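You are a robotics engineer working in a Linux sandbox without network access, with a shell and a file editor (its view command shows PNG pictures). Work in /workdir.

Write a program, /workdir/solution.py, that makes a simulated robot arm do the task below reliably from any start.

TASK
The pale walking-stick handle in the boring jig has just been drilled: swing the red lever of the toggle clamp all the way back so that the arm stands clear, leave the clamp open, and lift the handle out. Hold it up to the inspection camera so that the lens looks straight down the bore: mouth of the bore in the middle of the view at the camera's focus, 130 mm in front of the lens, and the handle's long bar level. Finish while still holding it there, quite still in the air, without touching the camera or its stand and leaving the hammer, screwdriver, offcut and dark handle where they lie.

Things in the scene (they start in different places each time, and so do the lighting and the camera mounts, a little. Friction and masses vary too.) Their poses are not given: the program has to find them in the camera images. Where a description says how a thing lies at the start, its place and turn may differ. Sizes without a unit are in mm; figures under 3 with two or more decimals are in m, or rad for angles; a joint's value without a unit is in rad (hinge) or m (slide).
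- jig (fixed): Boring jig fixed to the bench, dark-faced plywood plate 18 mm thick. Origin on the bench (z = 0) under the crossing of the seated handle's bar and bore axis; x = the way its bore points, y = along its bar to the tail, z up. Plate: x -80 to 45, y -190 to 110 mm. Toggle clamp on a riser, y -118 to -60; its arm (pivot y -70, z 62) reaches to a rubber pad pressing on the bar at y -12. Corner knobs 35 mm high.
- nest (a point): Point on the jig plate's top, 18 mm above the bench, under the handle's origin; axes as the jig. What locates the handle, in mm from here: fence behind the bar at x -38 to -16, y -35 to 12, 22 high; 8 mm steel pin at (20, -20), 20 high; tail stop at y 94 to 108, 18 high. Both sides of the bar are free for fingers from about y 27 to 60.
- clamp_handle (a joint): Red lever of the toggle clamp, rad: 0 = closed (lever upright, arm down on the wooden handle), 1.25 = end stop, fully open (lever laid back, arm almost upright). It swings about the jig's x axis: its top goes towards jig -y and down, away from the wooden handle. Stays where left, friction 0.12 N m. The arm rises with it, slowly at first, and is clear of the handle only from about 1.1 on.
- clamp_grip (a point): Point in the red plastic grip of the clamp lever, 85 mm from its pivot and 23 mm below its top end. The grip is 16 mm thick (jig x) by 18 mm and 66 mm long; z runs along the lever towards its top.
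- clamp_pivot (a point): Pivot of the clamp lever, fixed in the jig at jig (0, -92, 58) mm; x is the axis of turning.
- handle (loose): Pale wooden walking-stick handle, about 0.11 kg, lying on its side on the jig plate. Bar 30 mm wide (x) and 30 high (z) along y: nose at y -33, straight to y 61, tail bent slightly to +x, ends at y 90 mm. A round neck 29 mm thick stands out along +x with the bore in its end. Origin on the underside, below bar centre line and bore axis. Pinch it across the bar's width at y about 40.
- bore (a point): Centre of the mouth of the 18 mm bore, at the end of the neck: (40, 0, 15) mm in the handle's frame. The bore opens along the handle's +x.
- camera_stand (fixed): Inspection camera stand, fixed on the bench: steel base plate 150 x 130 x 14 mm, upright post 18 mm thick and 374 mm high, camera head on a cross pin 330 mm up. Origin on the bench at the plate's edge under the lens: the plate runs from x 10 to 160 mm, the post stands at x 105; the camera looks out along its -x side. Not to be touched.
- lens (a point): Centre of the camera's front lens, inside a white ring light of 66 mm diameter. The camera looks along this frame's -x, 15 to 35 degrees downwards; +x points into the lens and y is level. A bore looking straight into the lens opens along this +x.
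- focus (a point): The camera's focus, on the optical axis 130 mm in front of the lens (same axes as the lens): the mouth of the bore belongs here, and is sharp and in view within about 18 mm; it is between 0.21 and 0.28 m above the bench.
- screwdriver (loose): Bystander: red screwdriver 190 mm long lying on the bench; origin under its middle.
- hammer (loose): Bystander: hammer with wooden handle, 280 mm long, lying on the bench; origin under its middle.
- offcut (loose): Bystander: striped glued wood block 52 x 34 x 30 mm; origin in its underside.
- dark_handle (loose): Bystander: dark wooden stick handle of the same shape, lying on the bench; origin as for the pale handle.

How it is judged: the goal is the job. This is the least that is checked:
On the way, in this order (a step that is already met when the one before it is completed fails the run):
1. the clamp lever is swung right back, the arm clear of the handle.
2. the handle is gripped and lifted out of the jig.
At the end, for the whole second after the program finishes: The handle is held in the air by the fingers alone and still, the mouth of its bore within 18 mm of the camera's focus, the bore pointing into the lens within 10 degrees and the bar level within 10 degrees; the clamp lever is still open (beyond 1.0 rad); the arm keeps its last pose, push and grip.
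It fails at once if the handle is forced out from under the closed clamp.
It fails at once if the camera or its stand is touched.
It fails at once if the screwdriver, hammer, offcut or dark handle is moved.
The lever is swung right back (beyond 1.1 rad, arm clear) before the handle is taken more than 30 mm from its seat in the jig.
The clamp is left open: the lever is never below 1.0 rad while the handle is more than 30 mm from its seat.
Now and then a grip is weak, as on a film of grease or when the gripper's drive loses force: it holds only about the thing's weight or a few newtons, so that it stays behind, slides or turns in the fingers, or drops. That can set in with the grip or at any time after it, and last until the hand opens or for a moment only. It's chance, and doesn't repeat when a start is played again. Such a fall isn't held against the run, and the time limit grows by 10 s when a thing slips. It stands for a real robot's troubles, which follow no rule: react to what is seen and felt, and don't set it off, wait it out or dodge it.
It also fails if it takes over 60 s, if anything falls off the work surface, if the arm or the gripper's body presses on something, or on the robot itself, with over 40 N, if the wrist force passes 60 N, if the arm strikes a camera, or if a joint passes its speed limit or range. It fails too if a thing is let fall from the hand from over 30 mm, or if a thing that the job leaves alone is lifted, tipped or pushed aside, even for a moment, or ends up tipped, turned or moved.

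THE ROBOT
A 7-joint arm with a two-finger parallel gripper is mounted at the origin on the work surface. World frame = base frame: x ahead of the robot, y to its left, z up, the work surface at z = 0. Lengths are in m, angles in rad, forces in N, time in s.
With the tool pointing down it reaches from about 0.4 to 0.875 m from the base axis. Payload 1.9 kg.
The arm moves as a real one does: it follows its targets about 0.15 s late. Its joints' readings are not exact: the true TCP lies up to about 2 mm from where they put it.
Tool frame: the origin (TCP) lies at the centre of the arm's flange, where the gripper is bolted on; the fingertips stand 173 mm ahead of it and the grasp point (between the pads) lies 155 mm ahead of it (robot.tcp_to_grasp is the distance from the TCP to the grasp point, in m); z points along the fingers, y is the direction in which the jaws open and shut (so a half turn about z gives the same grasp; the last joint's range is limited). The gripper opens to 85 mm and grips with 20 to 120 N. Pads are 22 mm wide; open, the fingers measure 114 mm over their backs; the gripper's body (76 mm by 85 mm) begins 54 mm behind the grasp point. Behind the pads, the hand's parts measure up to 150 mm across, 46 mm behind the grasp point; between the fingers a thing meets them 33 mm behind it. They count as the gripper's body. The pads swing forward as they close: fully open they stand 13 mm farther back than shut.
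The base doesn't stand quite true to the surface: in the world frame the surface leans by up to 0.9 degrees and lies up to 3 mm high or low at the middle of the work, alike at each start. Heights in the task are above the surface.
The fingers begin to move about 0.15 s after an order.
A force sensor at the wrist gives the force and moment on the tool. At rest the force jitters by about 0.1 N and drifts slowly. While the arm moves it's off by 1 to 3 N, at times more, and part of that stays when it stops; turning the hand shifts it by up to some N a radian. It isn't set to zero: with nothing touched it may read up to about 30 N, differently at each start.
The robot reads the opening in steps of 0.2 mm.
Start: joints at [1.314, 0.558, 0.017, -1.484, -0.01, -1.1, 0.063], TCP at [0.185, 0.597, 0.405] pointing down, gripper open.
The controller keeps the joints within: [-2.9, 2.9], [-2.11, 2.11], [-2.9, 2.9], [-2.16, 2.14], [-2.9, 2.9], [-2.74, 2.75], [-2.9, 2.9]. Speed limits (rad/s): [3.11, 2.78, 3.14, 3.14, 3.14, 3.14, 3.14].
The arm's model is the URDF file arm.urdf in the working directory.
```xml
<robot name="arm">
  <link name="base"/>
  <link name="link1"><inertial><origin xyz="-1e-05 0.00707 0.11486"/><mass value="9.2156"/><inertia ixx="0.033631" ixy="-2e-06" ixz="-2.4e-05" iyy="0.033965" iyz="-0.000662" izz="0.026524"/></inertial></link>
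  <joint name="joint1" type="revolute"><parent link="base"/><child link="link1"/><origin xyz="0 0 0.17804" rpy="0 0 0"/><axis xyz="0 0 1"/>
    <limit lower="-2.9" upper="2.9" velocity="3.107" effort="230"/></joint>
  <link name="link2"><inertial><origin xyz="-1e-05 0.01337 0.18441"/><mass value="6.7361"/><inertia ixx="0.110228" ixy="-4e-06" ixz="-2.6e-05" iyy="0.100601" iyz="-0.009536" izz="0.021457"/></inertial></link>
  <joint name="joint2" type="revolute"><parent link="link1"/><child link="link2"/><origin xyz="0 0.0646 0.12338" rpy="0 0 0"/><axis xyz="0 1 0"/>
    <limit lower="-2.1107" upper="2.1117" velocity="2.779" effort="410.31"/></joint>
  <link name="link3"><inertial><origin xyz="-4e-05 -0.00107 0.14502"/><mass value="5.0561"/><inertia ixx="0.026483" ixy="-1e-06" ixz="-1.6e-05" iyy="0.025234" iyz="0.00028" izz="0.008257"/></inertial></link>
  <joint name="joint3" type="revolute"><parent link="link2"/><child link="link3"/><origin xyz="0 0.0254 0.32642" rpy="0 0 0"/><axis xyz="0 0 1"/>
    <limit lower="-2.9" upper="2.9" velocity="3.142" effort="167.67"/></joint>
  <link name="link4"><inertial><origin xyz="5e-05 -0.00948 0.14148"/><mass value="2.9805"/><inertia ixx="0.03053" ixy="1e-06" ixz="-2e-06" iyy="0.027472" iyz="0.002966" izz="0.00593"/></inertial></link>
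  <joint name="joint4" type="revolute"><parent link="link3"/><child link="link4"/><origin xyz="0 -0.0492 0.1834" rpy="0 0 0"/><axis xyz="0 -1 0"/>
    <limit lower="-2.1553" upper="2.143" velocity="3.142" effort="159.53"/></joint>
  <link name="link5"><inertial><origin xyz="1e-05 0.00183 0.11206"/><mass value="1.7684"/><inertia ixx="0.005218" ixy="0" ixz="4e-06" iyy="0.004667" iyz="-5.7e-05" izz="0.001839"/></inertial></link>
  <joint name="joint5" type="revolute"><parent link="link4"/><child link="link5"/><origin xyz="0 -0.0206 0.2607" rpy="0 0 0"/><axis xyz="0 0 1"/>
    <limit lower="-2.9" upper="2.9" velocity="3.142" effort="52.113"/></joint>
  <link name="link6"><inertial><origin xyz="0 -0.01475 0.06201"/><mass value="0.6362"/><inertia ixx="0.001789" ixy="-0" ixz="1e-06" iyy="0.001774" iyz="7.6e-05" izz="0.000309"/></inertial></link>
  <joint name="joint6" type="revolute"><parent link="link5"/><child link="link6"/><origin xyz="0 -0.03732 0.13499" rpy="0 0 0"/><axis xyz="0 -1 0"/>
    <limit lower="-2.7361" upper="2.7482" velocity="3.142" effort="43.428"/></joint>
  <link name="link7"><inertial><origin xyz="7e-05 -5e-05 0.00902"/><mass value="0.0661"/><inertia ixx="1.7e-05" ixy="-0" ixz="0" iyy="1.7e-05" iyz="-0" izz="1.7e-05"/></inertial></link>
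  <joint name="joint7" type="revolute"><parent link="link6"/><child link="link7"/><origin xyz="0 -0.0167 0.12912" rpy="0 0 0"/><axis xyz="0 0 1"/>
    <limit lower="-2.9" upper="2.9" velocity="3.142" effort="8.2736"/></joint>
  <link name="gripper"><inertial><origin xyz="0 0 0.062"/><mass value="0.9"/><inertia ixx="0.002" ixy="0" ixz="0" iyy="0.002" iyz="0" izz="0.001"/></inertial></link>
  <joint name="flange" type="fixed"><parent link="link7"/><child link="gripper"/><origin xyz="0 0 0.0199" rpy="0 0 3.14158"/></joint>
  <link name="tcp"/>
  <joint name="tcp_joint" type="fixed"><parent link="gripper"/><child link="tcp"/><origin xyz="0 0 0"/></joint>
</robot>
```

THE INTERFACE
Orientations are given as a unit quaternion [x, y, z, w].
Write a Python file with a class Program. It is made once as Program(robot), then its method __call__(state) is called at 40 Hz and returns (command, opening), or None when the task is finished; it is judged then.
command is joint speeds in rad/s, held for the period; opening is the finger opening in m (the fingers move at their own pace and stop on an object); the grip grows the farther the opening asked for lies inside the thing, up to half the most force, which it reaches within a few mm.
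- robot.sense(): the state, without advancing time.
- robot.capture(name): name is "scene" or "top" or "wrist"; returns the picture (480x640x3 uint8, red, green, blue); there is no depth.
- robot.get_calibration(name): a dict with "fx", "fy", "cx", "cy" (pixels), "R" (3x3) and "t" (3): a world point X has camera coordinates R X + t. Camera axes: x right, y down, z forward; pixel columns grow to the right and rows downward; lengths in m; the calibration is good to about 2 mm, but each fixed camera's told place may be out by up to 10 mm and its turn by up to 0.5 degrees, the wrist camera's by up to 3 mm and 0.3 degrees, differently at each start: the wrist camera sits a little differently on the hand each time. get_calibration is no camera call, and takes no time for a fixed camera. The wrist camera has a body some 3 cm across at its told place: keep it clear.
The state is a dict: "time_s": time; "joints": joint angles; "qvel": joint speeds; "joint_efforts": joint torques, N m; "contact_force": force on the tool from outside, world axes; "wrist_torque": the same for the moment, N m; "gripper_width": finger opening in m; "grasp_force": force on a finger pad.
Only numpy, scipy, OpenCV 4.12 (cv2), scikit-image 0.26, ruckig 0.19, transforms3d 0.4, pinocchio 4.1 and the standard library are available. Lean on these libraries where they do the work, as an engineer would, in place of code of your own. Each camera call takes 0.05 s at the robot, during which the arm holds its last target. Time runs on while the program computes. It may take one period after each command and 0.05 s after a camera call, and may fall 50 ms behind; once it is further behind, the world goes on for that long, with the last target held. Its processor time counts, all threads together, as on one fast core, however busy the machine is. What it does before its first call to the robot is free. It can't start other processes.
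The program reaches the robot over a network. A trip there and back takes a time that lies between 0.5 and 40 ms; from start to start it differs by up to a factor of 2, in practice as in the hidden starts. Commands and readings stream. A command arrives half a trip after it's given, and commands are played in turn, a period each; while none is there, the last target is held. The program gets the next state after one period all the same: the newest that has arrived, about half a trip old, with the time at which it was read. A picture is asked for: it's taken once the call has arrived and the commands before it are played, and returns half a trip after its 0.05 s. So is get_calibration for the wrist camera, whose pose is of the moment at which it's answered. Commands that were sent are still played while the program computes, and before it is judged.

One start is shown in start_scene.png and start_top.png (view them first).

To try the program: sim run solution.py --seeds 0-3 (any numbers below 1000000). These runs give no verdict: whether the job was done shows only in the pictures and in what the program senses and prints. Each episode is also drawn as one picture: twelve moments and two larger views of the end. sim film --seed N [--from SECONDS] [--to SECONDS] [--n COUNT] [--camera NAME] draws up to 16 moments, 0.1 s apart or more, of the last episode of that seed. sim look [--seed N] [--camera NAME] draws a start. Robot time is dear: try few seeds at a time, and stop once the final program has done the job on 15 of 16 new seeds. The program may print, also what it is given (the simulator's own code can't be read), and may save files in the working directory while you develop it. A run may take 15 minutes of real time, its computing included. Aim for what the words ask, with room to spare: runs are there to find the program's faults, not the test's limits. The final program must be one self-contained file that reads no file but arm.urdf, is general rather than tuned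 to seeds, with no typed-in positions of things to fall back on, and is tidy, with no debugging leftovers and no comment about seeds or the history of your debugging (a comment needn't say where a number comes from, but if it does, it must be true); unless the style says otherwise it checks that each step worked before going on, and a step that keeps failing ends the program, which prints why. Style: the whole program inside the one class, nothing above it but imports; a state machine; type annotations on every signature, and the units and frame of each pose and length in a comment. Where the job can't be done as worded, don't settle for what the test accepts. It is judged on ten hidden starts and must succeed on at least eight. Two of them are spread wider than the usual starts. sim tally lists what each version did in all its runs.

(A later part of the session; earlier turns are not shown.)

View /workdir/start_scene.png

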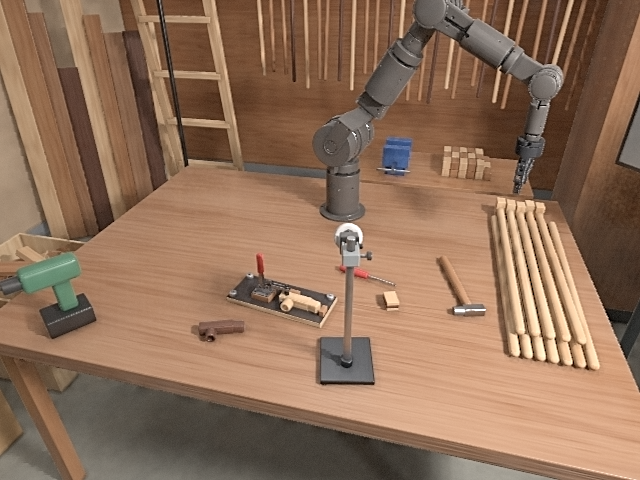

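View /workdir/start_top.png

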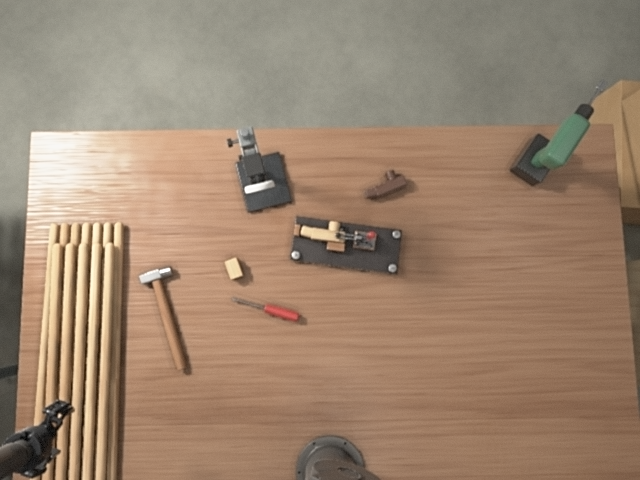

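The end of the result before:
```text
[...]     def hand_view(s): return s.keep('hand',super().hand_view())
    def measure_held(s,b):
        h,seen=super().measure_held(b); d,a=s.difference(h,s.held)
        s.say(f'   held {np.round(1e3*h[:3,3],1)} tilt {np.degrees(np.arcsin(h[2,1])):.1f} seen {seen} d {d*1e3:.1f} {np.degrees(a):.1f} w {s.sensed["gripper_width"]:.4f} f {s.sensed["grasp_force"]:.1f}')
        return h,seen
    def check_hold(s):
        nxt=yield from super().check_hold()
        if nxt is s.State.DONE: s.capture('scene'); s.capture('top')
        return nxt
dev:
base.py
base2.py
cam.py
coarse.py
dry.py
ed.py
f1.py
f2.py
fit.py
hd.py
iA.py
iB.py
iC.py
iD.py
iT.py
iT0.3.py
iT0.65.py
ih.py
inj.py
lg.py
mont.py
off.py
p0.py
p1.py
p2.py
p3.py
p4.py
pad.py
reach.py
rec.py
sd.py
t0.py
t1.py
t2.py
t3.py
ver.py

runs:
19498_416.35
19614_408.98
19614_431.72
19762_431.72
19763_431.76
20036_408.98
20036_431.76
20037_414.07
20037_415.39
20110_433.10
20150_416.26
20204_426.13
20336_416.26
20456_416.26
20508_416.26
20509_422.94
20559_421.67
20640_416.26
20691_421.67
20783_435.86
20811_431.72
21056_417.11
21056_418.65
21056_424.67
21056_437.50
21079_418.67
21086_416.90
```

```bash
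cd /workdir && cat -n solution.py | sed -n 243,293p
```

```bash
cd /workdir && cat -n solution.py | sed -n 513,800p
```

```bash
cd /workdir && cat -n solution.py | sed -n 800,1100p; cat dev/off.py; cat dev/dry.py; sim tally
```

```text
   243	        self.jig, _ = self.fit_pose([view], self.jig_shape, [self.jig], (0.003, 0.003, 0.001, 0, 0, 0.01), 6)
   244	        angle, score = self.best_of([
   245	            self.fit([view], lambda p: self.place(self.jig, self.lever_parts(p[0])), (start,), (0.2,))
   246	            for start in np.linspace(0, self.LEVER_STOP, 8)])
   247	        self.say(f"lever at {angle[0]:.2f} rad (fit {score:.2f}, end stop felt: {self.stop_felt})")
   248	        if score < self.GOOD_FIT:
   249	            return self.State.CHECK_CLAMP
   250	        self.lever = float(np.clip(angle[0], 0, self.LEVER_STOP))
   251	        self.earlier_view = view
   252	        right_back = self.lever > self.LEVER_STOP - (0.11 if self.stop_felt else 0.04)
   253	        return self.State.MEASURE_HANDLE if right_back else self.State.OPEN_CLAMP
   254	
   255	    def measure_handle(self) -> Steps:
   256	        """Fits the handle where it lies, in the earlier view and a closer one."""
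   257	        self.opening = self.AJAR
   258	        frame = self.jig if self.seated else self.facing(self.bar_frame(self.handle))
   259	        middle = self.apply(np.linalg.inv(frame), self.bar_frame(self.handle)[:3, 3])
   260	        views = [self.earlier_view, (yield from self.look(frame, middle + (0, -0.045, 0.26), middle))]
   261	        if self.seated:
   262	            self.handle, score = self.fit_pose(views, self.handle_shape, [self.jig @ self.pose(self.SEAT)],
   263	                                               (0.002, 0.002, 0.001, 0, 0, 0.01), 6)
   264	        else:
   265	            self.handle, score = self.fit_loose_handle(views, [self.handle])
   266	        self.say(f"handle at {np.round(self.handle[:3, 3], 3)} m (fit {score:.2f})")
   267	        if score < self.GOOD_FIT:
   268	            return self.State.SEARCH
   269	        on_its_side = abs(self.handle[2, 2]) > abs(self.handle[2, 0])
   270	        return self.State.GRASP if on_its_side else self.State.TIP_OVER
   271	
   272	    def grasp(self) -> Steps:
   273	        """Pinches the bar across its width, and checks that the handle sits where it should."""
   274	        if not (yield from self.pinch(self.grasp_pose())):
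   275	            return (yield from self.let_go())
   276	        guesses = self.around(self.squared(self.held), 0.003)
   277	        self.held, score = self.fit_pose([self.hand_view()], self.bar_and_neck, guesses,
   278	                                         (0.002, 0.004, 0.002, 0.004, 0.01, 0.01), 10)
   279	        if score < self.GOOD_FIT:
   280	            self.say("the handle is not seen where it should be between the fingers")
   281	            return (yield from self.let_go())
   282	        self.shifts = 0
   283	        return self.State.LIFT
   284	
   285	    def lift(self) -> Steps:
   286	        """Lifts the handle a little, and puts it back if it does not follow the fingers."""
   287	        def trouble() -> bool:
   288	            return self.grip_is_failing() or self.empty_force - self.sensed["contact_force"][2] > 20
   289	
   290	        start = self.forward(self.target)
   291	        stopped = yield from self.move(self.raised(start, 0.026), 0.05, trouble)
   292	        yield from self.settle()
   293	        held, seen = self.measure_held(self.held)
```

```text
   513	    def grasp_pose(self) -> np.ndarray:
   514	        """The tool square to the bar, its camera over the nose; leaning if reach or room call for it."""
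   515	        along, level = self.handle[:3, 1], self.bar_frame(self.handle)[:3, :3]
   516	        faces = np.hstack([self.handle[:3, [0, 2]], -self.handle[:3, [0, 2]]])
   517	        upper = faces[:, np.argmax(faces[2])]
   518	        tilt = pin.log3(np.column_stack([np.cross(along, upper), along, upper]) @ level.T)
   519	        pinch = self.pose(self.handle[:3, 3] + self.PINCH_ALONG * along + self.PINCH_ABOVE * upper)
   520	        pinch[:3, :3] = pin.exp3(tilt * 0.4 / max(0.4, np.linalg.norm(tilt))) @ level  # tilted 0.4 rad at most
   521	        by_the_clamp = np.linalg.norm(self.handle[:2, 3] - self.jig[:2, 3]) < 0.1
   522	        options = []
   523	        for lean in (0, -0.25, -0.45) if by_the_clamp else (0, -0.25, 0.3, -0.45):  # rad, + to the nose
   524	            tool = (pinch @ self.pose((0, 0, 0.007 * abs(lean)), (lean, 0, 0)) @ self.DOWN
   525	                    @ np.linalg.inv(self.tool_to_grasp))
   526	            merits = (self.can_reach(tool, 0.0), self.can_show(np.linalg.inv(tool) @ self.handle),
   527	                      min(self.room_at(tool), self.ROOMY))
   528	            options.append((tool, merits))
   529	            if merits == (True, True, self.ROOMY):
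   530	                break
   531	        return self.best_of(options)[0]
   532	
   533	    def showing_pose(self, held: np.ndarray) -> np.ndarray:
   534	        """The tool pose that puts the bore at the focus with the bar level and the hand above it."""
   535	        to_tool = np.linalg.inv(self.squared(held))
   536	        poses = [self.lens @ self.pose((-self.LENS_TO_HANDLE, 0, 0), (roll, 0, 0)) @ to_tool
   537	                 for roll in (0, np.pi)]
   538	        return max(poses, key=lambda tool: tool[2, 3])
   539	
   540	    def can_show(self, held: np.ndarray) -> bool:
   541	        """Whether the handle can be shown when it sits at `held` (tool frame)."""
   542	        return abs(held[2, 1]) < np.sin(0.55) and self.can_reach(self.showing_pose(held))
   543	
   544	    def squared(self, held: np.ndarray) -> np.ndarray:
   545	        """The handle (tool frame) as the flat pads force it to sit: square and midway between them."""
   546	        across = np.array([0.0, np.sign(held[1, 0]), 0.0])
   547	        along = held[:3, 1] * (1, 0, 1) / np.linalg.norm(held[[0, 2], 1])
   548	        result = self.pose(held[:3, 3] * (1, 0, 1))
   549	        result[:3, :3] = np.column_stack([across, along, np.cross(across, along)])
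   550	        return result
   551	
   552	    def hand_view(self) -> View:
   553	        """A wrist view whose matrix takes points in the tool frame, used down to the knuckles."""
   554	        image = self.robot.capture("wrist")
   555	        knuckles = np.array([-0.035, 0, 0.15])  # m, tool frame: the last point in sight between them
   556	        return self.View(image, self.hand_matrix, self.project(self.hand_matrix, knuckles)[1], self.cues(image))
   557	
   558	    def measure_held(self, before: np.ndarray) -> tuple[np.ndarray, bool]:
   559	        """The handle, which may have slipped from `before` (tool frame), and whether it was seen."""
   560	        def slipped(p: np.ndarray) -> np.ndarray:
   561	            """The handle after a slide along tool x and z (m) and a turn between the pads (rad)."""
   562	            return (self.tool_to_grasp @ self.pose((p[0], 0, p[1]), (0, -p[2], 0))
   563	                    @ np.linalg.inv(self.tool_to_grasp) @ before)
   564	
   565	        def fit_slip(start: Sequence[float], spread: Sequence[float], reach: int) -> tuple[np.ndarray, float]:
   566	            return self.fit([view], lambda p: self.place(slipped(p), self.bar_and_neck), start, spread, reach)
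   567	
   568	        view = self.hand_view()
   569	        loose = (0.005, 0.004, 0.1)
   570	        same, same_score = fit_slip((0, 0, 0), (0.0005, 0.0005, 0.005), 3)
   571	        best = self.best_of([fit_slip((0, slide, turn), loose, 10)
   572	                             for turn, slide in product(np.arange(-0.3, 1.5, 0.12), (0, 0.01))])
   573	        other, other_score = self.best_of([best, fit_slip(best[0], loose, 6)])
   574	        slip, score = (other, other_score) if other_score > same_score + 0.08 else (same, same_score)
   575	        return (slipped(slip), True) if score > self.GOOD_FIT else (before, False)
   576	
   577	    def has_shifted(self, held: np.ndarray, before: np.ndarray, strictness: float = 1.0) -> bool:
   578	        """Whether two poses of the handle differ by over 3 mm or 3 degrees, times `strictness`."""
   579	        distance, angle = self.difference(held, before)
   580	        return distance > 0.003 * strictness or angle > np.radians(3) * strictness
   581	
   582	    def hand_is_empty(self) -> bool:
   583	        return self.sensed["gripper_width"] < self.GRIP + 0.002
   584	
   585	    def grip_is_firm(self) -> bool:
   586	        width, force = self.sensed["gripper_width"], self.sensed["grasp_force"]
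   587	        return not self.hand_is_empty() and width < self.BAR_WIDTH + 0.003 and force > self.FIRM
   588	
   589	    def grip_is_failing(self) -> bool:
   590	        return not self.grip_is_firm()
   591	
   592	    def fit_stand(self, views: list[View]) -> float:
   593	        """Places the stand by its plate and the lens by the camera head; returns the head's fit."""
   594	        def lens(p: np.ndarray) -> np.ndarray:
   595	            """The lens for a shift of the pin (m, stand frame), a dip and a swivel (rad)."""
   596	            return (self.stand @ self.pose(p[:3] + self.HEAD_PIN, (0, -p[3], p[4]))
   597	                    @ self.pose((-self.PIN_TO_LENS, 0, 0)))
   598	
   599	        def fit_head(start: Sequence[float]) -> tuple[np.ndarray, float]:
   600	            return self.fit(views, lambda p: self.place(lens(p), self.head_shape), start,
   601	                            (0.003, 0.003, 0.003, 0.1, 0.02), 10)
   602	
   603	        self.stand, _ = self.fit_pose(views, self.stand_shape, self.around(self.stand, 0.012),
   604	                                      (0.01, 0.01, 0.002, 0, 0, 0.05))
   605	        best = self.best_of([fit_head((0, 0, 0, dip, 0)) for dip in np.radians(np.arange(11, 40, 1.5))])
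   606	        best, score = self.best_of([best, fit_head(best[0])])
   607	        self.lens = lens(best)
   608	        return score
   609	
   610	    def fit_loose_handle(self, views: list[View], guesses: list[np.ndarray]) -> tuple[np.ndarray, float]:
   611	        """Fits the handle lying flat, or propped up on something if that fits clearly better."""
   612	        flat = []
   613	        for guess in guesses:
   614	            roll = np.pi / 2 * np.round(np.arctan2(-guess[2, 0], guess[2, 2]) / (np.pi / 2))
   615	            lying = self.pose(-self.BAR_MIDDLE, (0, roll, 0))  # in the bar's frame
   616	            bar, score = self.fit_pose(views, self.place(lying, self.handle_shape), [self.bar_frame(guess)],
   617	                                       (0.01, 0.01, 0.002, 0, 0, 0.15))
   618	            flat.append((bar @ lying, score))
   619	        pose, score = self.best_of(flat)
   620	        starts = [self.raised(pose, rise) @ self.pose(self.BAR_MIDDLE, turn) @ self.pose(-self.BAR_MIDDLE)
   621	                  for rise, turn in [(0, (0, 0, 0)), (0.01, (0.2, 0, 0)), (0.01, (-0.2, 0, 0)),
   622	                                     (0.01, (0, 0.4, 0)), (0.01, (0, -0.4, 0))]]
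   623	        propped, propped_score = self.fit_pose(views, self.handle_shape, starts,
   624	                                               (0.01, 0.01, 0.01, 0.2, 0.3, 0.15))
   625	        return (propped, propped_score) if propped_score > score + 0.1 else (pose, score)
   626	
   627	    def lever_parts(self, angle: float) -> Parts:
   628	        """The lever's red grip in the jig frame, swung back by `angle` (rad)."""
   629	        return self.place(self.pose(self.LEVER_PIVOT, (angle, 0, 0)), self.lever_shape)
   630	
   631	    def support_height(self, point: np.ndarray) -> float:
   632	        """World z (m) of the plate or the bench under a world point."""
   633	        for frame, shape in ((self.jig, self.jig_shape), (self.stand, self.stand_shape)):
   634	            corners, local = shape[0][0], self.apply(np.linalg.inv(frame), point)
   635	            if np.all(corners.min(0)[:2] < local[:2]) and np.all(local[:2] < corners.max(0)[:2]):
   636	                return frame[2, 3] + corners[:, 2].max()
   637	        return self.jig[2, 3]
   638	
   639	    # ---------------------------------------------------------------- maps of the bench
   640	
   641	    def map_points(self) -> np.ndarray:
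   642	        """World x and y (m) of each map cell."""
   643	        rows, columns = np.indices(self.MAP_SHAPE)
   644	        return self.MAP_ORIGIN + self.MAP_CELL * np.dstack([columns, rows])
   645	
   646	    def cell(self, point: np.ndarray) -> tuple[int, ...]:
   647	        """Row and column of the map cell nearest to a world x and y (m)."""
   648	        index = ((point - self.MAP_ORIGIN) / self.MAP_CELL).round()[::-1]
   649	        return tuple(np.clip(index, 0, np.subtract(self.MAP_SHAPE, 1)).astype(int))
   650	
   651	    def to_map(self, picture: np.ndarray, view: View, height: float) -> np.ndarray:
   652	        """A picture taken from `view`, laid on the level plane at `height` (m)."""
   653	        points = np.dstack([self.map_points(), np.full(self.MAP_SHAPE, height)])
   654	        return cv2.remap(picture, self.project(view.matrix, points).astype(np.float32), None, cv2.INTER_LINEAR)
   655	
   656	    def match(self, layers: list[tuple[np.ndarray, list[tuple[int, ...]]]]) -> tuple[np.ndarray, float]:
   657	        """The pose on the bench at which each map best shows its pattern, and how well (up to 1)."""
   658	        offsets = 1000 * self.MAP_CELL * np.arange(-56, 57)  # mm
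   659	        east, north = np.meshgrid(offsets, offsets)
   660	        found = []
   661	        for heading in np.radians(np.arange(-180, 180, 4)):
   662	            x = np.cos(heading) * east + np.sin(heading) * north
   663	            y = np.cos(heading) * north - np.sin(heading) * east
   664	            total = np.zeros(self.MAP_SHAPE, np.float32)
   665	            for grid, pattern in layers:
   666	                kernel = np.zeros(x.shape, np.float32)
   667	                for x0, x1, y0, y1, weight in pattern:
   668	                    kernel[(x0 < x) & (x < x1) & (y0 < y) & (y < y1)] = weight
   669	                kernel /= np.where(kernel > 0, kernel[kernel > 0].sum(), -kernel[kernel < 0].sum())
   670	                total += cv2.filter2D(grid, -1, kernel, borderType=cv2.BORDER_CONSTANT)
   671	            _, quality, _, cell = cv2.minMaxLoc(total / len(layers))
   672	            found.append((self.pose((*self.MAP_ORIGIN + self.MAP_CELL * np.array(cell), 0), (0, 0, heading)),
   673	                          quality))
   674	        return self.best_of(found)
   675	
   676	    def free_room(self) -> np.ndarray:
   677	        """For each map cell, the distance (m) to anything but bare bench in the first top view."""
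   678	        bench = self.to_map(cv2.GaussianBlur(self.first_top.image, (0, 0), 1), self.first_top, 0.0)
   679	        odd = cv2.absdiff(bench, cv2.medianBlur(bench, 31)).max(2) > 24
   680	        bare = ~odd & (bench[..., 0] > 1.25 * bench[..., 2])
   681	        return self.MAP_CELL * cv2.distanceTransform(bare.astype(np.uint8), cv2.DIST_L2, 5)
   682	
   683	    def free_spot(self, near: np.ndarray) -> np.ndarray:
   684	        """World x and y (m) of bare bench in easy reach, away from the stand and close to `near`."""
   685	        points, room = self.map_points(), self.free_room()
   686	        radius = np.linalg.norm(points, axis=2)
   687	        allowed = ((radius > 0.45) & (radius < 0.72) & (room > 0.08) & (np.abs(points[..., 1]) < points[..., 0])
   688	                   & (np.linalg.norm(points - self.lens[:2, 3], axis=2) > 0.25))
   689	        if not allowed.any():
   690	            raise self.Failure("there is no free place on the bench for the handle")
   691	        cost = np.linalg.norm(points - near, axis=2) - 20 * np.minimum(room, 0.10)
   692	        return points[allowed][np.argmin(cost[allowed])] + self.top_offset
   693	
   694	    @staticmethod
   695	    def dark_and_white(image: np.ndarray) -> tuple[np.ndarray, np.ndarray]:
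   696	        """How surely (0 to 1) each pixel is a dark grey, and a white."""
   697	        smooth = cv2.GaussianBlur(image.astype(np.float32), (0, 0), 0.8) + 1
   698	        warmth = (smooth[..., 0] - smooth[..., 2]) / (smooth[..., 0] + smooth[..., 2])
   699	        grey = np.clip((0.17 - warmth) / 0.08, 0, 1)
   700	        brightness = smooth.mean(2) / np.median(smooth.mean(2))
   701	        return grey * np.clip((1.1 - brightness) / 0.3, 0, 1), grey * np.clip((brightness - 1.25) / 0.25, 0, 1)
   702	
   703	    # ---------------------------------------------------------------- fitting shapes to pictures
   704	
   705	    def capture(self, name: str) -> View:
   706	        image = self.robot.capture(name)
   707	        calibration = self.robot.get_calibration(name)
   708	        fingertip = np.array([self.PAD_HALF_WIDTH, 0, self.FINGERTIP])  # m, tool frame
   709	        rows = self.project(self.hand_matrix, fingertip)[1] if name == "wrist" else image.shape[0]
   710	        matrix = self.intrinsics(calibration) @ self.extrinsics(calibration)
   711	        return self.View(image, matrix, rows, self.cues(image))
   712	
   713	    @staticmethod
   714	    def cues(image: np.ndarray) -> dict[str, np.ndarray]:
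   715	        """Maps in which outlines show: a one-layer map falls across one, the others change either way."""
   716	        red, green, blue = cv2.split(cv2.GaussianBlur(image.astype(np.float32), (0, 0), 0.7) / 100)
   717	        return {"grey": 0.25 * blue - 0.5 * red + 1.5 * (blue - red) / (blue + red + 0.3),
   718	                "red": red - green,
   719	                "colour": cv2.merge([0.7 * red, 0.7 * blue, 1.2 * (blue - red)]),
   720	                "wood": cv2.merge([2 * np.log(green + 0.3), 5 * np.log((green + 0.3) / (red + 0.3))])}
   721	
   722	    def outline(self, view: View, parts: Parts) -> tuple[np.ndarray, ...]:
   723	        """Points 5 px apart on the parts' joint outline.
   724	
   725	        Returns, per point: the part, the two corners (counted through all parts) between which
   726	        it lies, the share of the way from the first to the second, the pixel and the outward normal.
   727	        """
   728	        hulls, first = [], 0
   729	        for corners, _ in parts:
   730	            pixels = self.project(view.matrix, corners).astype(np.float32)
   731	            order = cv2.convexHull(pixels, returnPoints=False).ravel()
   732	            sides = np.roll(pixels[order], -1, 0) - pixels[order]
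   733	            lengths = np.linalg.norm(sides, axis=1) + 1e-6
   734	            normals = sides[:, ::-1] * (1, -1) / lengths[:, None]
   735	            hulls.append((first + order, pixels[order], sides, lengths, normals))
   736	            first += len(corners)
   737	        columns = []
   738	        for part, (order, starts, sides, lengths, normals) in enumerate(hulls):
   739	            ends = np.cumsum(lengths)
   740	            along = np.arange(2.5, min(ends[-1], 3000), 5)
   741	            side = np.searchsorted(ends, along)
   742	            share = (1 - (ends[side] - along) / lengths[side])[:, None]
   743	            pixels = starts[side] + share * sides[side]
   744	            shown = np.all((pixels > 4) & (pixels < (view.image.shape[1] - 4, view.rows - 4)), axis=1)
   745	            for other, (_, corners, _, _, outward) in enumerate(hulls):
   746	                if other != part:
   747	                    shown &= (pixels @ outward.T - (corners * outward).sum(1)).max(1) > 2
   748	            columns.append([column[shown] for column in (np.full(len(side), part), order[side],
   749	                                                         np.roll(order, -1)[side], share, pixels, normals[side])])
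   750	        return tuple(np.concatenate(column) for column in zip(*columns))
   751	
   752	    @staticmethod
   753	    def find_edges(cue: np.ndarray, pixels: np.ndarray, normals: np.ndarray,
   754	                   reach: int) -> tuple[np.ndarray, np.ndarray]:
   755	        """Offset (px) along each normal to the likeliest edge, and its strength (0 to 1)."""
   756	        offsets = np.arange(-reach - 1, reach + 1.1, 0.5)
   757	        lines = pixels[:, None] + offsets[:, None] * normals[:, None]
   758	        tangents = normals[:, None, ::-1] * (1, -1)
   759	        profile = sum(cv2.remap(cue, (lines + shift * tangents).astype(np.float32), None, cv2.INTER_LINEAR,
   760	                                borderMode=cv2.BORDER_REPLICATE) for shift in (-1.5, 0, 1.5)) / 3
   761	        fall = profile[:, :-4] - profile[:, 4:]
   762	        if fall.ndim == 3:
   763	            fall = np.linalg.norm(fall, axis=2)
   764	        offsets = offsets[2:-2]
   765	        best = np.argmax(fall * np.exp(-0.5 * (offsets / reach) ** 2), axis=1)
   766	        return offsets[best], np.clip(fall[np.arange(len(best)), best] / 0.2, 0, 1)
   767	
   768	    def fit(self, views: list[View], shape: Callable[[np.ndarray], Parts], start: Sequence[float],
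   769	            spread: Sequence[float], reach: int = 14) -> tuple[np.ndarray, float]:
   770	        """Adjusts a shape's parameters until its outline lies on the edges in the views.
   771	
   772	        `spread` is how far each parameter is expected to be from `start` (0 holds it fixed), and
   773	        `reach` how far (px) edges are first looked for. Where there are several views, each may
   774	        also be shifted a little, for the calibration's error. Returns the parameters and the share
   775	        of the outline that is backed by an edge.
   776	        """
   777	        scales = np.diag(spread)[np.flatnonzero(spread)]
   778	        count = len(scales)
   779	        slack = 0.5 * (len(views) > 1)  # px
   780	        change = np.zeros(count + 2 * len(views))  # in units of `spread` and `slack`
   781	        for span in [r for r in (14, 10, 6, 4, 3, 3) if r <= reach]:
   782	            parameters = start + change[:count] @ scales
   783	            parts = shape(parameters)
   784	            corners = np.array([np.vstack([points for points, _ in moved]) for moved in
   785	                                [parts] + [shape(parameters + 1e-3 * scale) for scale in scales]])
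   786	            found = []
   787	            for number, view in enumerate(views):
   788	                own_shift = slice(count + 2 * number, count + 2 * number + 2)
   789	                part, first, second, share, pixels, normals = self.outline(view, parts)
   790	                moved = self.project(view.matrix, corners[:, first] * (1 - share) + corners[:, second] * share)
   791	                slope = np.zeros((len(part), len(change)))
   792	                slope[:, :count] = ((moved[1:] - moved[0]) * normals).sum(2).T / 1e-3
   793	                slope[:, own_shift] = slack * normals
   794	                for index in np.unique(part):
   795	                    own = part == index
   796	                    gap, strength = self.find_edges(view.cues[parts[index][1]],
   797	                                                    pixels[own] + slack * change[own_shift], normals[own], span)
   798	                    vote = np.full(len(gap), min(1, 30 / len(gap)))  # a big part does not outvote a small one
   799	                    found.append((slope[own], gap, strength, vote))
   800	            if sum(len(gap) for _, gap, _, _ in found) < 12:
```

```text
   800	            if sum(len(gap) for _, gap, _, _ in found) < 12:
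   801	                return parameters, 0.0
   802	            slope, gap, strength, vote = map(np.concatenate, zip(*found))
   803	            step = np.zeros(len(change))
   804	            for _ in range(8):  # Gauss-Newton with Cauchy weights
   805	                weight = strength ** 2 / (1 + ((slope @ step - gap) / (span / 2 if span > 3 else 1)) ** 2)
   806	                step = np.linalg.solve((slope.T * weight) @ slope + 4 * np.eye(len(step)),
   807	                                       (slope.T * weight) @ gap - 4 * change)
   808	            change += step
   809	        on_edge = strength * (np.abs(slope @ step - gap) < 1.5)
   810	        return start + change[:count] @ scales, float(np.average(on_edge, weights=vote))
   811	
   812	    def fit_pose(self, views: list[View], shape: Parts, guesses: list[np.ndarray],
   813	                 spread: Sequence[float], reach: int = 14) -> tuple[np.ndarray, float]:
   814	        """The best fit of a rigid shape from any of the guesses; `spread` is in its own frame."""
   815	        results = []
   816	        for guess in guesses:
   817	            change, score = self.fit(views, lambda p: self.place(guess @ self.pose(p[:3], p[3:]), shape),
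   818	                                     np.zeros(6), spread, reach)
   819	            results.append((guess @ self.pose(change[:3], change[3:]), score))
   820	        return self.best_of(results)
   821	
   822	    # ---------------------------------------------------------------- motion
   823	
   824	    def travel(self, goal: np.ndarray, speed: float = 0.45, guard: Guard = None) -> Steps:
   825	        """Moves to a tool pose in a good posture, round the stand; returns whether `guard` stopped it."""
   826	        end = self.inverse(goal, self.posture(goal))
   827	        wanted = 0.8 * min(self.STAND_MARGIN, self.clearance(self.target), self.clearance(end))
   828	        paths = []
   829	        for retreat, rise in ((0, 0), (0.06, 0.03), (0.12, 0.06), (0.06, 0.18), (0.2, 0.12)):  # m
   830	            path = self.plan(end, self.stand[:3, :3] @ (-retreat, 0, rise))
   831	            paths.append((path, min(map(self.clearance, path))))
   832	            if paths[-1][1] > wanted:
   833	                break
   834	        return (yield from self.follow(self.best_of(paths)[0], speed, guard))
   835	
   836	    def move(self, goal: np.ndarray, speed: float, guard: Guard = None) -> Steps:
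   837	        """Moves straight to a nearby tool pose; returns whether `guard` stopped it."""
   838	        return (yield from self.follow(self.plan(self.inverse(goal, self.target), np.zeros(3)), speed, guard))
   839	
   840	    def trace(self, poses: list[np.ndarray], speed: float, guard: Guard) -> Steps:
   841	        """Moves through closely spaced tool poses; returns whether `guard` stopped it."""
   842	        path = [self.target]
   843	        for tool in poses:
   844	            path.append(self.inverse(tool, path[-1]))
   845	        return (yield from self.follow(path, speed, guard))
   846	
   847	    def plan(self, end: np.ndarray, bow: np.ndarray) -> list[np.ndarray]:
   848	        """Joint angles that take the grasp point along a line, bowed by `bow` (m, world), to `end`."""
   849	        first, last = ((self.forward(joints) @ self.tool_to_grasp)[:3, 3] for joints in (self.target, end))
   850	        count = int(3 + np.linalg.norm(last - first) / 0.05 + np.abs(end - self.target).max() / 0.3)
   851	        path = [self.target]
   852	        for share in np.arange(1, count) / count:
   853	            blend = self.target + share * (end - self.target)
   854	            hand = self.forward(blend)
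   855	            hand[:3, 3] = first + share * (last - first) + np.sin(np.pi * share) * bow
   856	            path.append(self.inverse(hand @ np.linalg.inv(self.tool_to_grasp), blend))
   857	        return path + [end]
   858	
   859	    def follow(self, path: list[np.ndarray], speed: float, guard: Guard) -> Steps:
   860	        """Runs a joint path at up to `speed` (m/s); returns whether `guard` stopped it."""
   861	        points = np.array([(self.forward(joints) @ self.tool_to_grasp)[:3, 3] for joints in path])
   862	        times = np.maximum(np.linalg.norm(np.diff(points, axis=0), axis=1) / speed,
   863	                           np.abs(np.diff(path, axis=0)).max(1) / self.JOINT_SPEED)
   864	        spline = CubicSpline(np.r_[0, np.cumsum(times + 1e-4)], path)
   865	        if min(map(self.clearance, spline(np.linspace(0, spline.x[-1], 3 * len(path))))) < 0:
   866	            raise self.Failure("the arm would come too close to the camera stand")
   867	        timer, now, then = ruckig.Ruckig(1, self.PERIOD), ruckig.InputParameter(1), ruckig.OutputParameter(1)
   868	        now.target_position = [spline.x[-1]]
   869	        pace = 3.0 if speed > 0.05 else 8.0  # 1/s; slow moves reach their speed sooner
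   870	        now.max_velocity, now.max_acceleration, now.max_jerk = [1.0], [pace], [2 * pace ** 2]
   871	        stopped = False
   872	        result = ruckig.Result.Working
   873	        while result == ruckig.Result.Working:
   874	            if not stopped and guard is not None and guard():
   875	                stopped = True
   876	                if speed <= 0.1:  # backing the target past the arm's lag takes the pressure off
   877	                    back = spline(max(0.0, now.current_position[0] - 0.32 * now.current_velocity[0]))
   878	                    yield from [np.clip((back - self.target) / (2 * self.PERIOD), -1, 1)] * 2
   879	                    break
   880	                now.control_interface = ruckig.ControlInterface.Velocity
   881	            result = timer.update(now, then)
   882	            then.pass_to_input(now)
   883	            joints = spline(min(then.new_position[0], spline.x[-1]))
   884	            yield np.clip((joints - self.target) / self.PERIOD, -2.3, 2.3)
   885	        return stopped
   886	
   887	    def force_guard(self, limit: float) -> Callable[[], bool]:
   888	        """A guard that trips once the wrist force differs by `limit` (N) from what it is now."""
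   889	        rest = np.array(self.sensed["contact_force"])
   890	        return lambda: bool(np.linalg.norm(self.sensed["contact_force"] - rest) > limit)
   891	
   892	    def wait(self, duration: float) -> Steps:
   893	        for _ in range(round(duration / self.PERIOD)):
   894	            yield np.zeros(7)
   895	
   896	    def settle(self) -> Steps:
   897	        """Waits, a second at the most, until the arm has come to rest."""
   898	        yield from self.wait(0.2)
   899	        for _ in range(32):
   900	            if np.abs(self.sensed["qvel"]).max() < 0.01:
   901	                break
   902	            yield np.zeros(7)
   903	
   904	    # ---------------------------------------------------------------- kinematics
   905	
   906	    def forward(self, joints: np.ndarray) -> np.ndarray:
   907	        pin.framesForwardKinematics(self.model, self.data, joints)
   908	        return self.data.oMf[self.tcp].homogeneous.copy()
   909	
   910	    @staticmethod
   911	    def posture(tool: np.ndarray) -> np.ndarray:
   912	        """Elbow-up joint angles (rad) from which to solve for a tool pose."""
   913	        bearing = np.arctan2(tool[1, 3], tool[0, 3])
   914	        heading = np.arctan2(tool[1, 0] + tool[0, 1], tool[0, 0] - tool[1, 1])
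   915	        return np.array([bearing, 0.4, 0, -1.7, 0, -0.9, (bearing - heading + np.pi) % (2 * np.pi) - np.pi])
   916	
   917	    def inverse(self, tool: np.ndarray, near: np.ndarray) -> np.ndarray:
   918	        """Joint angles (rad) for a tool pose; the spare freedom keeps them by `near` and off the stand."""
   919	        low = self.model.lowerPositionLimit + self.JOINT_MARGIN
   920	        high = self.model.upperPositionLimit - self.JOINT_MARGIN
   921	        pull = 0.003 * np.array([0.3, 0.3, 1, 1, 0.5, 0.3, 0.2])  # m per rad
   922	        lever = 0.3  # m; weighs a turn against a shift
   923	
   924	        def crowding(joints: np.ndarray) -> float:
   925	            return 0.1 * max(0.0, self.STAND_MARGIN - self.clearance(joints))
   926	
   927	        def errors(joints: np.ndarray) -> np.ndarray:
   928	            now = self.forward(joints)
   929	            return np.r_[now[:3, 3] - tool[:3, 3], lever * pin.log3(now[:3, :3] @ tool[:3, :3].T),
   930	                         pull * (joints - near), crowding(joints)]
   931	
   932	        def slopes(joints: np.ndarray) -> np.ndarray:
   933	            push = approx_fprime(joints, crowding, 1e-5) if crowding(joints) else np.zeros(7)
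   934	            jacobian = pin.computeFrameJacobian(self.model, self.data, joints, self.tcp, pin.LOCAL_WORLD_ALIGNED)
   935	            return np.vstack([jacobian[:3], lever * jacobian[3:], np.diag(pull), push])
   936	
   937	        return least_squares(errors, np.clip(near, low, high), slopes, (low, high),
   938	                             xtol=1e-5, ftol=1e-4, gtol=1e-12, max_nfev=60).x
   939	
   940	    def can_reach(self, tool: np.ndarray, gap: float = 0.01) -> bool:
   941	        """Whether the arm can take a tool pose, more than `gap` (m) from the stand."""
   942	        joints = self.inverse(tool, self.posture(tool))
   943	        distance, angle = self.difference(self.forward(joints), tool)
   944	        return distance < 0.003 and angle < 0.02 and self.clearance(joints) > gap
   945	
   946	    def room_at(self, tool: np.ndarray) -> float:
   947	        """The clearance (m) from the stand that the arm would have at a tool pose."""
   948	        return self.clearance(self.inverse(tool, self.posture(tool)))
   949	
   950	    def clearance(self, joints: np.ndarray) -> float:
   951	        """The least gap (m) between the stand and the forearm, hand or wrist camera."""
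   952	        camera = (self.forward(joints) @ self.mount)[:3, 3]
   953	        centres = [self.apply(self.data.oMi[joint].homogeneous, balls[:, :3])
   954	                   for joint, balls in self.arm_balls.items()]
   955	        radii = np.concatenate([balls[:, 3] for balls in self.arm_balls.values()] + [[0.025]])
   956	        distances = cdist(np.vstack(centres + [camera]), self.apply(self.stand, self.stand_balls[:, :3]))
   957	        return float((distances - radii[:, None] - self.stand_balls[:, 3]).min())
   958	
   959	    # ---------------------------------------------------------------- geometry
   960	
   961	    @staticmethod
   962	    def pose(shift: Sequence[float] = (0, 0, 0), turn: Sequence[float] = (0, 0, 0)) -> np.ndarray:
   963	        """A pose from a position (m) and roll, pitch and yaw (rad)."""
   964	        result = np.eye(4)
   965	        result[:3, :3] = pin.rpy.rpyToMatrix(*map(float, turn))
   966	        result[:3, 3] = shift
   967	        return result
   968	
   969	    def raised(self, pose: np.ndarray, height: float) -> np.ndarray:
   970	        """A pose moved `height` (m) up world z."""
   971	        return self.pose((0, 0, height)) @ pose
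   972	
   973	    def facing(self, pose: np.ndarray) -> np.ndarray:
   974	        """A level frame at a pose's origin, its x pointing away from the robot's base."""
   975	        return self.pose(pose[:3, 3], (0, 0, np.arctan2(pose[1, 3], pose[0, 3])))
   976	
   977	    def around(self, pose: np.ndarray, step: float) -> list[np.ndarray]:
   978	        """A pose and its eight neighbours `step` (m) apart in its own x and y."""
   979	        return [pose @ self.pose((x, y, 0)) for x, y in product((0, -step, step), repeat=2)]
   980	
   981	    @staticmethod
   982	    def difference(first: np.ndarray, second: np.ndarray) -> tuple[float, float]:
   983	        """Distance (m) and angle (rad) between two poses."""
   984	        return (float(np.linalg.norm(first[:3, 3] - second[:3, 3])),
   985	                float(Rotation.from_matrix(first[:3, :3].T @ second[:3, :3]).magnitude()))
   986	
   987	    @staticmethod
   988	    def apply(pose: np.ndarray, points: np.ndarray) -> np.ndarray:
   989	        return points @ pose[:3, :3].T + pose[:3, 3]
   990	
   991	    def place(self, pose: np.ndarray, shape: Parts) -> Parts:
   992	        return [(self.apply(pose, corners), cue) for corners, cue in shape]
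   993	
   994	    def project(self, matrix: np.ndarray, points: np.ndarray) -> np.ndarray:
   995	        """Pixels of points (m) under a 3x4 camera matrix."""
   996	        scaled = self.apply(matrix, points)
   997	        return scaled[..., :2] / scaled[..., 2:]
   998	
   999	    @staticmethod
  1000	    def intrinsics(calibration: dict[str, Any]) -> np.ndarray:
  1001	        """The 3x4 matrix from a camera's frame (m) to its pixels."""
  1002	        return np.array([[calibration["fx"], 0, calibration["cx"], 0],
  1003	                         [0, calibration["fy"], calibration["cy"], 0], [0, 0, 1, 0]])
  1004	
  1005	    @staticmethod
  1006	    def extrinsics(calibration: dict[str, Any]) -> np.ndarray:
  1007	        """The world frame as a pose in a camera's frame."""
  1008	        return np.vstack([np.column_stack([calibration["R"], calibration["t"]]), (0, 0, 0, 1)])
  1009	
  1010	    @staticmethod
  1011	    def box(x: Sequence[float], y: Sequence[float], z: Sequence[float], radius: float = 0.0) -> np.ndarray:
  1012	        """Corners (m) of a box with rounded edges, from its extents and edge radius in mm."""
  1013	        corners = np.array(list(product(x, y, z)), float)
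  1014	        outward = np.sign(corners - corners.mean(0))
  1015	        normals = [np.divide(n, np.linalg.norm(n)) for n in product((0, 1), repeat=3) if any(n)]
  1016	        return np.unique(np.vstack([corners + radius * outward * (n - 1) for n in normals]), axis=0) / 1000
  1017	
  1018	    @staticmethod
  1019	    def cylinder(x: Sequence[float], radius: float) -> np.ndarray:
  1020	        """Rim points (m) of a cylinder about the x axis, from its extent and radius in mm."""
  1021	        angles = np.linspace(0, 2 * np.pi, 24, endpoint=False)
  1022	        return np.array([(end, radius * np.cos(a), radius * np.sin(a)) for end in x for a in angles]) / 1000
  1023	
  1024	    @staticmethod
  1025	    def best_of(results: list[tuple[Any, Any]]) -> tuple[Any, Any]:
  1026	        """Of pairs of a thing and its score, the one that scores highest."""
  1027	        return max(results, key=lambda result: result[1])
import sys,glob,pickle,numpy as np,cv2
sys.path.insert(0,'dev');sys.path.insert(0,'.')
from mont import mont
from solution import Program
np.set_printoptions(precision=2,suppress=True,linewidth=170)
class R: tcp_to_grasp=.1547
P=Program(R())
def shots(d): return [pickle.load(open(f,'rb')) for f in sorted(glob.glob(d+'/[0-9]*.pkl'))]
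def log(d):
    L=[]
    with open(d+'/log.pkl','rb') as f:
        while True:
            try: L.append(pickle.load(f))
            except EOFError: return L
def view(s,tool=False):
    M=s['matrix']
    return P.View(s['im'],M,s['rows'],P.cues(s['im']))
def draw(v,parts,z=1,roi=None):
    im=cv2.resize(v.image,None,fx=z,fy=z,interpolation=cv2.INTER_CUBIC)
    for u in P.outline(v,parts)[4]: cv2.circle(im,tuple(((u+.5)*z-.5).round().astype(int).tolist()),1,(0,255,255),-1)
    return im if roi is None else im[roi[1]*z:roi[3]*z,roi[0]*z:roi[2]*z]
exec(open('dev/off.py').read())
import time,io,contextlib
from multiprocessing import Pool
S0=shots('runs/19498_416.35');MOUNT=S0[3]['mount']
class D(Program):
    def survey(s):
        s.mount=MOUNT;s.jig=s.J;s.stand=s.S;s.first_top=view(S0[0]);yield np.zeros(7);return s.State.MEASURE_CAMERA
    def capture(s,n): s.marks.append((s.t,));return None
    def hand_view(s): return None
    def fit_pose(s,v,sh,g,*a): return g[0],1.
    def fit(s,v,sh,start,sp,*a): return (np.array([0,0,0,s.dip,0]) if len(start)==5 else np.array([1.25])),1.
    def measure_held(s,b): return s.held,True
    def follow(s,path,speed,guard):
        r=yield from super().follow(path,speed,guard); return r
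    def inverse(s,T,near):
        q=super().inverse(T,near); d,a=s.difference(s.forward(q),T)
        import sys
        if sys._getframe(1).f_code.co_name!='plan' and sys._getframe(3).f_code.co_name!='look' and sys._getframe(2).f_code.co_name!='look': s.err=max(s.err,(d+.3*a,sys._getframe(2).f_code.co_name))
        return q
    def present(s):
        if s.loose and not hasattr(s,'once'):
            s.once=1;s.seated=False;s.handle=s.loose[0];s.opening=s.AJAR
            yield from s.travel(s.forward(s.home),.6)
            s.fit_loose_handle=lambda v,g:(s.loose[0],1.)
            return (yield from s.look_again(s.pose(s.handle[:3,3])))
        return (yield from super().present())
def one(seed):
    r=np.random.default_rng(seed);p=D(R());p.marks=[];p.err=(0,'');u=r.uniform
    while True:
        j=(u(.39,.67),u(-.3,.02),u(-.6,.6));st=(u(.56,.70),u(.06,.31),u(-.15,.5))
        p.J=p.pose((*j[:2],0),(0,0,j[2]));p.S=p.pose((*st[:2],0),(0,0,st[2]))
        a=p.apply(p.J,np.array([(x,.11,0) for x in(-.08,0,.045)]));b=p.apply(np.linalg.inv(p.S),a)
        if np.hypot(np.maximum(np.abs(b[:,0]-.085)-.075,0),np.maximum(np.abs(b[:,1])-.065,0)).min()>.025 and np.hypot(*st[:2])>.59:break
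    p.dip=u(.26,.61);p.loose=None
    if len(sys.argv)>2: p.loose=[p.S@p.pose((u(-.25,-.08),u(-.12,.12),.015),(0,np.pi*r.integers(2),u(-3.14,3.14)))]
    q=np.array([1.314,.558,.017,-1.484,-.01,-1.1,.063]);p.t=0;cl=1;vm=0;am=0;v0=0;lo=1;zmin=1;t0=time.process_time();o=io.StringIO()
    with contextlib.redirect_stdout(o):
      while True:
        g=p.opening<.03 and p.opening>.01
        c=p(dict(time_s=p.t,joints=q,qvel=np.zeros(7),contact_force=np.zeros(3),gripper_width=.03 if g else p.opening,grasp_force=60*g))
        if c is None:break
        q=q+c[0]*.025;p.t+=.025;vm=max(vm,np.abs(c[0]).max());am=max(am,np.abs(c[0]-v0).max()/.025);v0=c[0]
        if int(p.t*40)%3==0: cl=min(cl,p.clearance(q));p.forward(q);zmin=min(zmin,p.data.oMi[4].translation[2]);lo=min(lo,(p.model.upperPositionLimit-q).min(),(q-p.model.lowerPositionLimit).min())
    last=o.getvalue().strip().split('\n')[-1]
    bad='done' not in last or cl<.015 or p.err[0]>.002 or lo<.025 or zmin<.4 or am>40
    return bad,f"{seed} {np.array(j)} {np.array(st)} dip {p.dip:.2f} t {p.t:.1f} cl {cl*1e3:.0f} err {p.err[0]*1e3:.1f} {p.err[1]} v {vm:.1f} a {am:.0f} lim {lo:.3f} elbow {zmin:.2f} cpu {time.process_time()-t0:.1f} {last[8:70] if 'done' not in last else ''}"
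if __name__=='__main__':
    with Pool(4) as pl: R_=pl.map(one,range(int(sys.argv[1])))
    for b,t in R_[:3]: print(t)
    print('bad',sum(b for b,t in R_))
    for b,t in R_:
        if b: print(t)
versions 1-5: 38 runs
version 6, dev/t1.py: 1 runs, on seeds 0; peak wrist force 38 N, highest fall 0 mm, largest shift of a thing to be left alone 0 mm
version 7, dev/t2.py: 2 runs, on seeds 3,8; peak wrist force 26 N, highest fall 1 mm, largest shift of a thing to be left alone 0 mm
version 8, dev/t2.py: 2 runs, on seeds 3,9; peak wrist force 22 N, highest fall 1 mm, largest shift of a thing to be left alone 0 mm
version 9, dev/t0.py: 4 runs, on seeds 6-9; peak wrist force 18 N, highest fall 0 mm, largest shift of a thing to be left alone 0 mm
version 10, dev/iA.py: 1 runs, on seeds 1; peak wrist force 27 N, highest fall 0 mm, largest shift of a thing to be left alone 0 mm
version 11, dev/iB.py: 3 runs, on seeds 2; peak wrist force 21 N, highest fall 145 mm, largest shift of a thing to be left alone 21 mm
version 12, dev/iC.py: 1 runs, on seeds 4; peak wrist force 14 N, highest fall 14 mm, largest shift of a thing to be left alone 0 mm
version 13, dev/iB.py: 3 runs, on seeds 2,5; peak wrist force 23 N, highest fall 166 mm, largest shift of a thing to be left alone 16 mm
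version 14, dev/iD.py: 2 runs, on seeds 10; peak wrist force 14 N, highest fall 90 mm, largest shift of a thing to be left alone 28 mm
version 15, dev/iT0.3.py: 1 runs, on seeds 11; peak wrist force 16 N, highest fall 0 mm, largest shift of a thing to be left alone 0 mm
version 16, dev/iT0.65.py: 1 runs, on seeds 3; peak wrist force 14 N, highest fall 0 mm, largest shift of a thing to be left alone 0 mm
version 17, dev/t3.py: 6 runs, on seeds 100,104,113-115,121; peak wrist force 60 N, highest fall 0 mm, largest shift of a thing to be left alone 0 mm
The program as it stands hasn't run.
```

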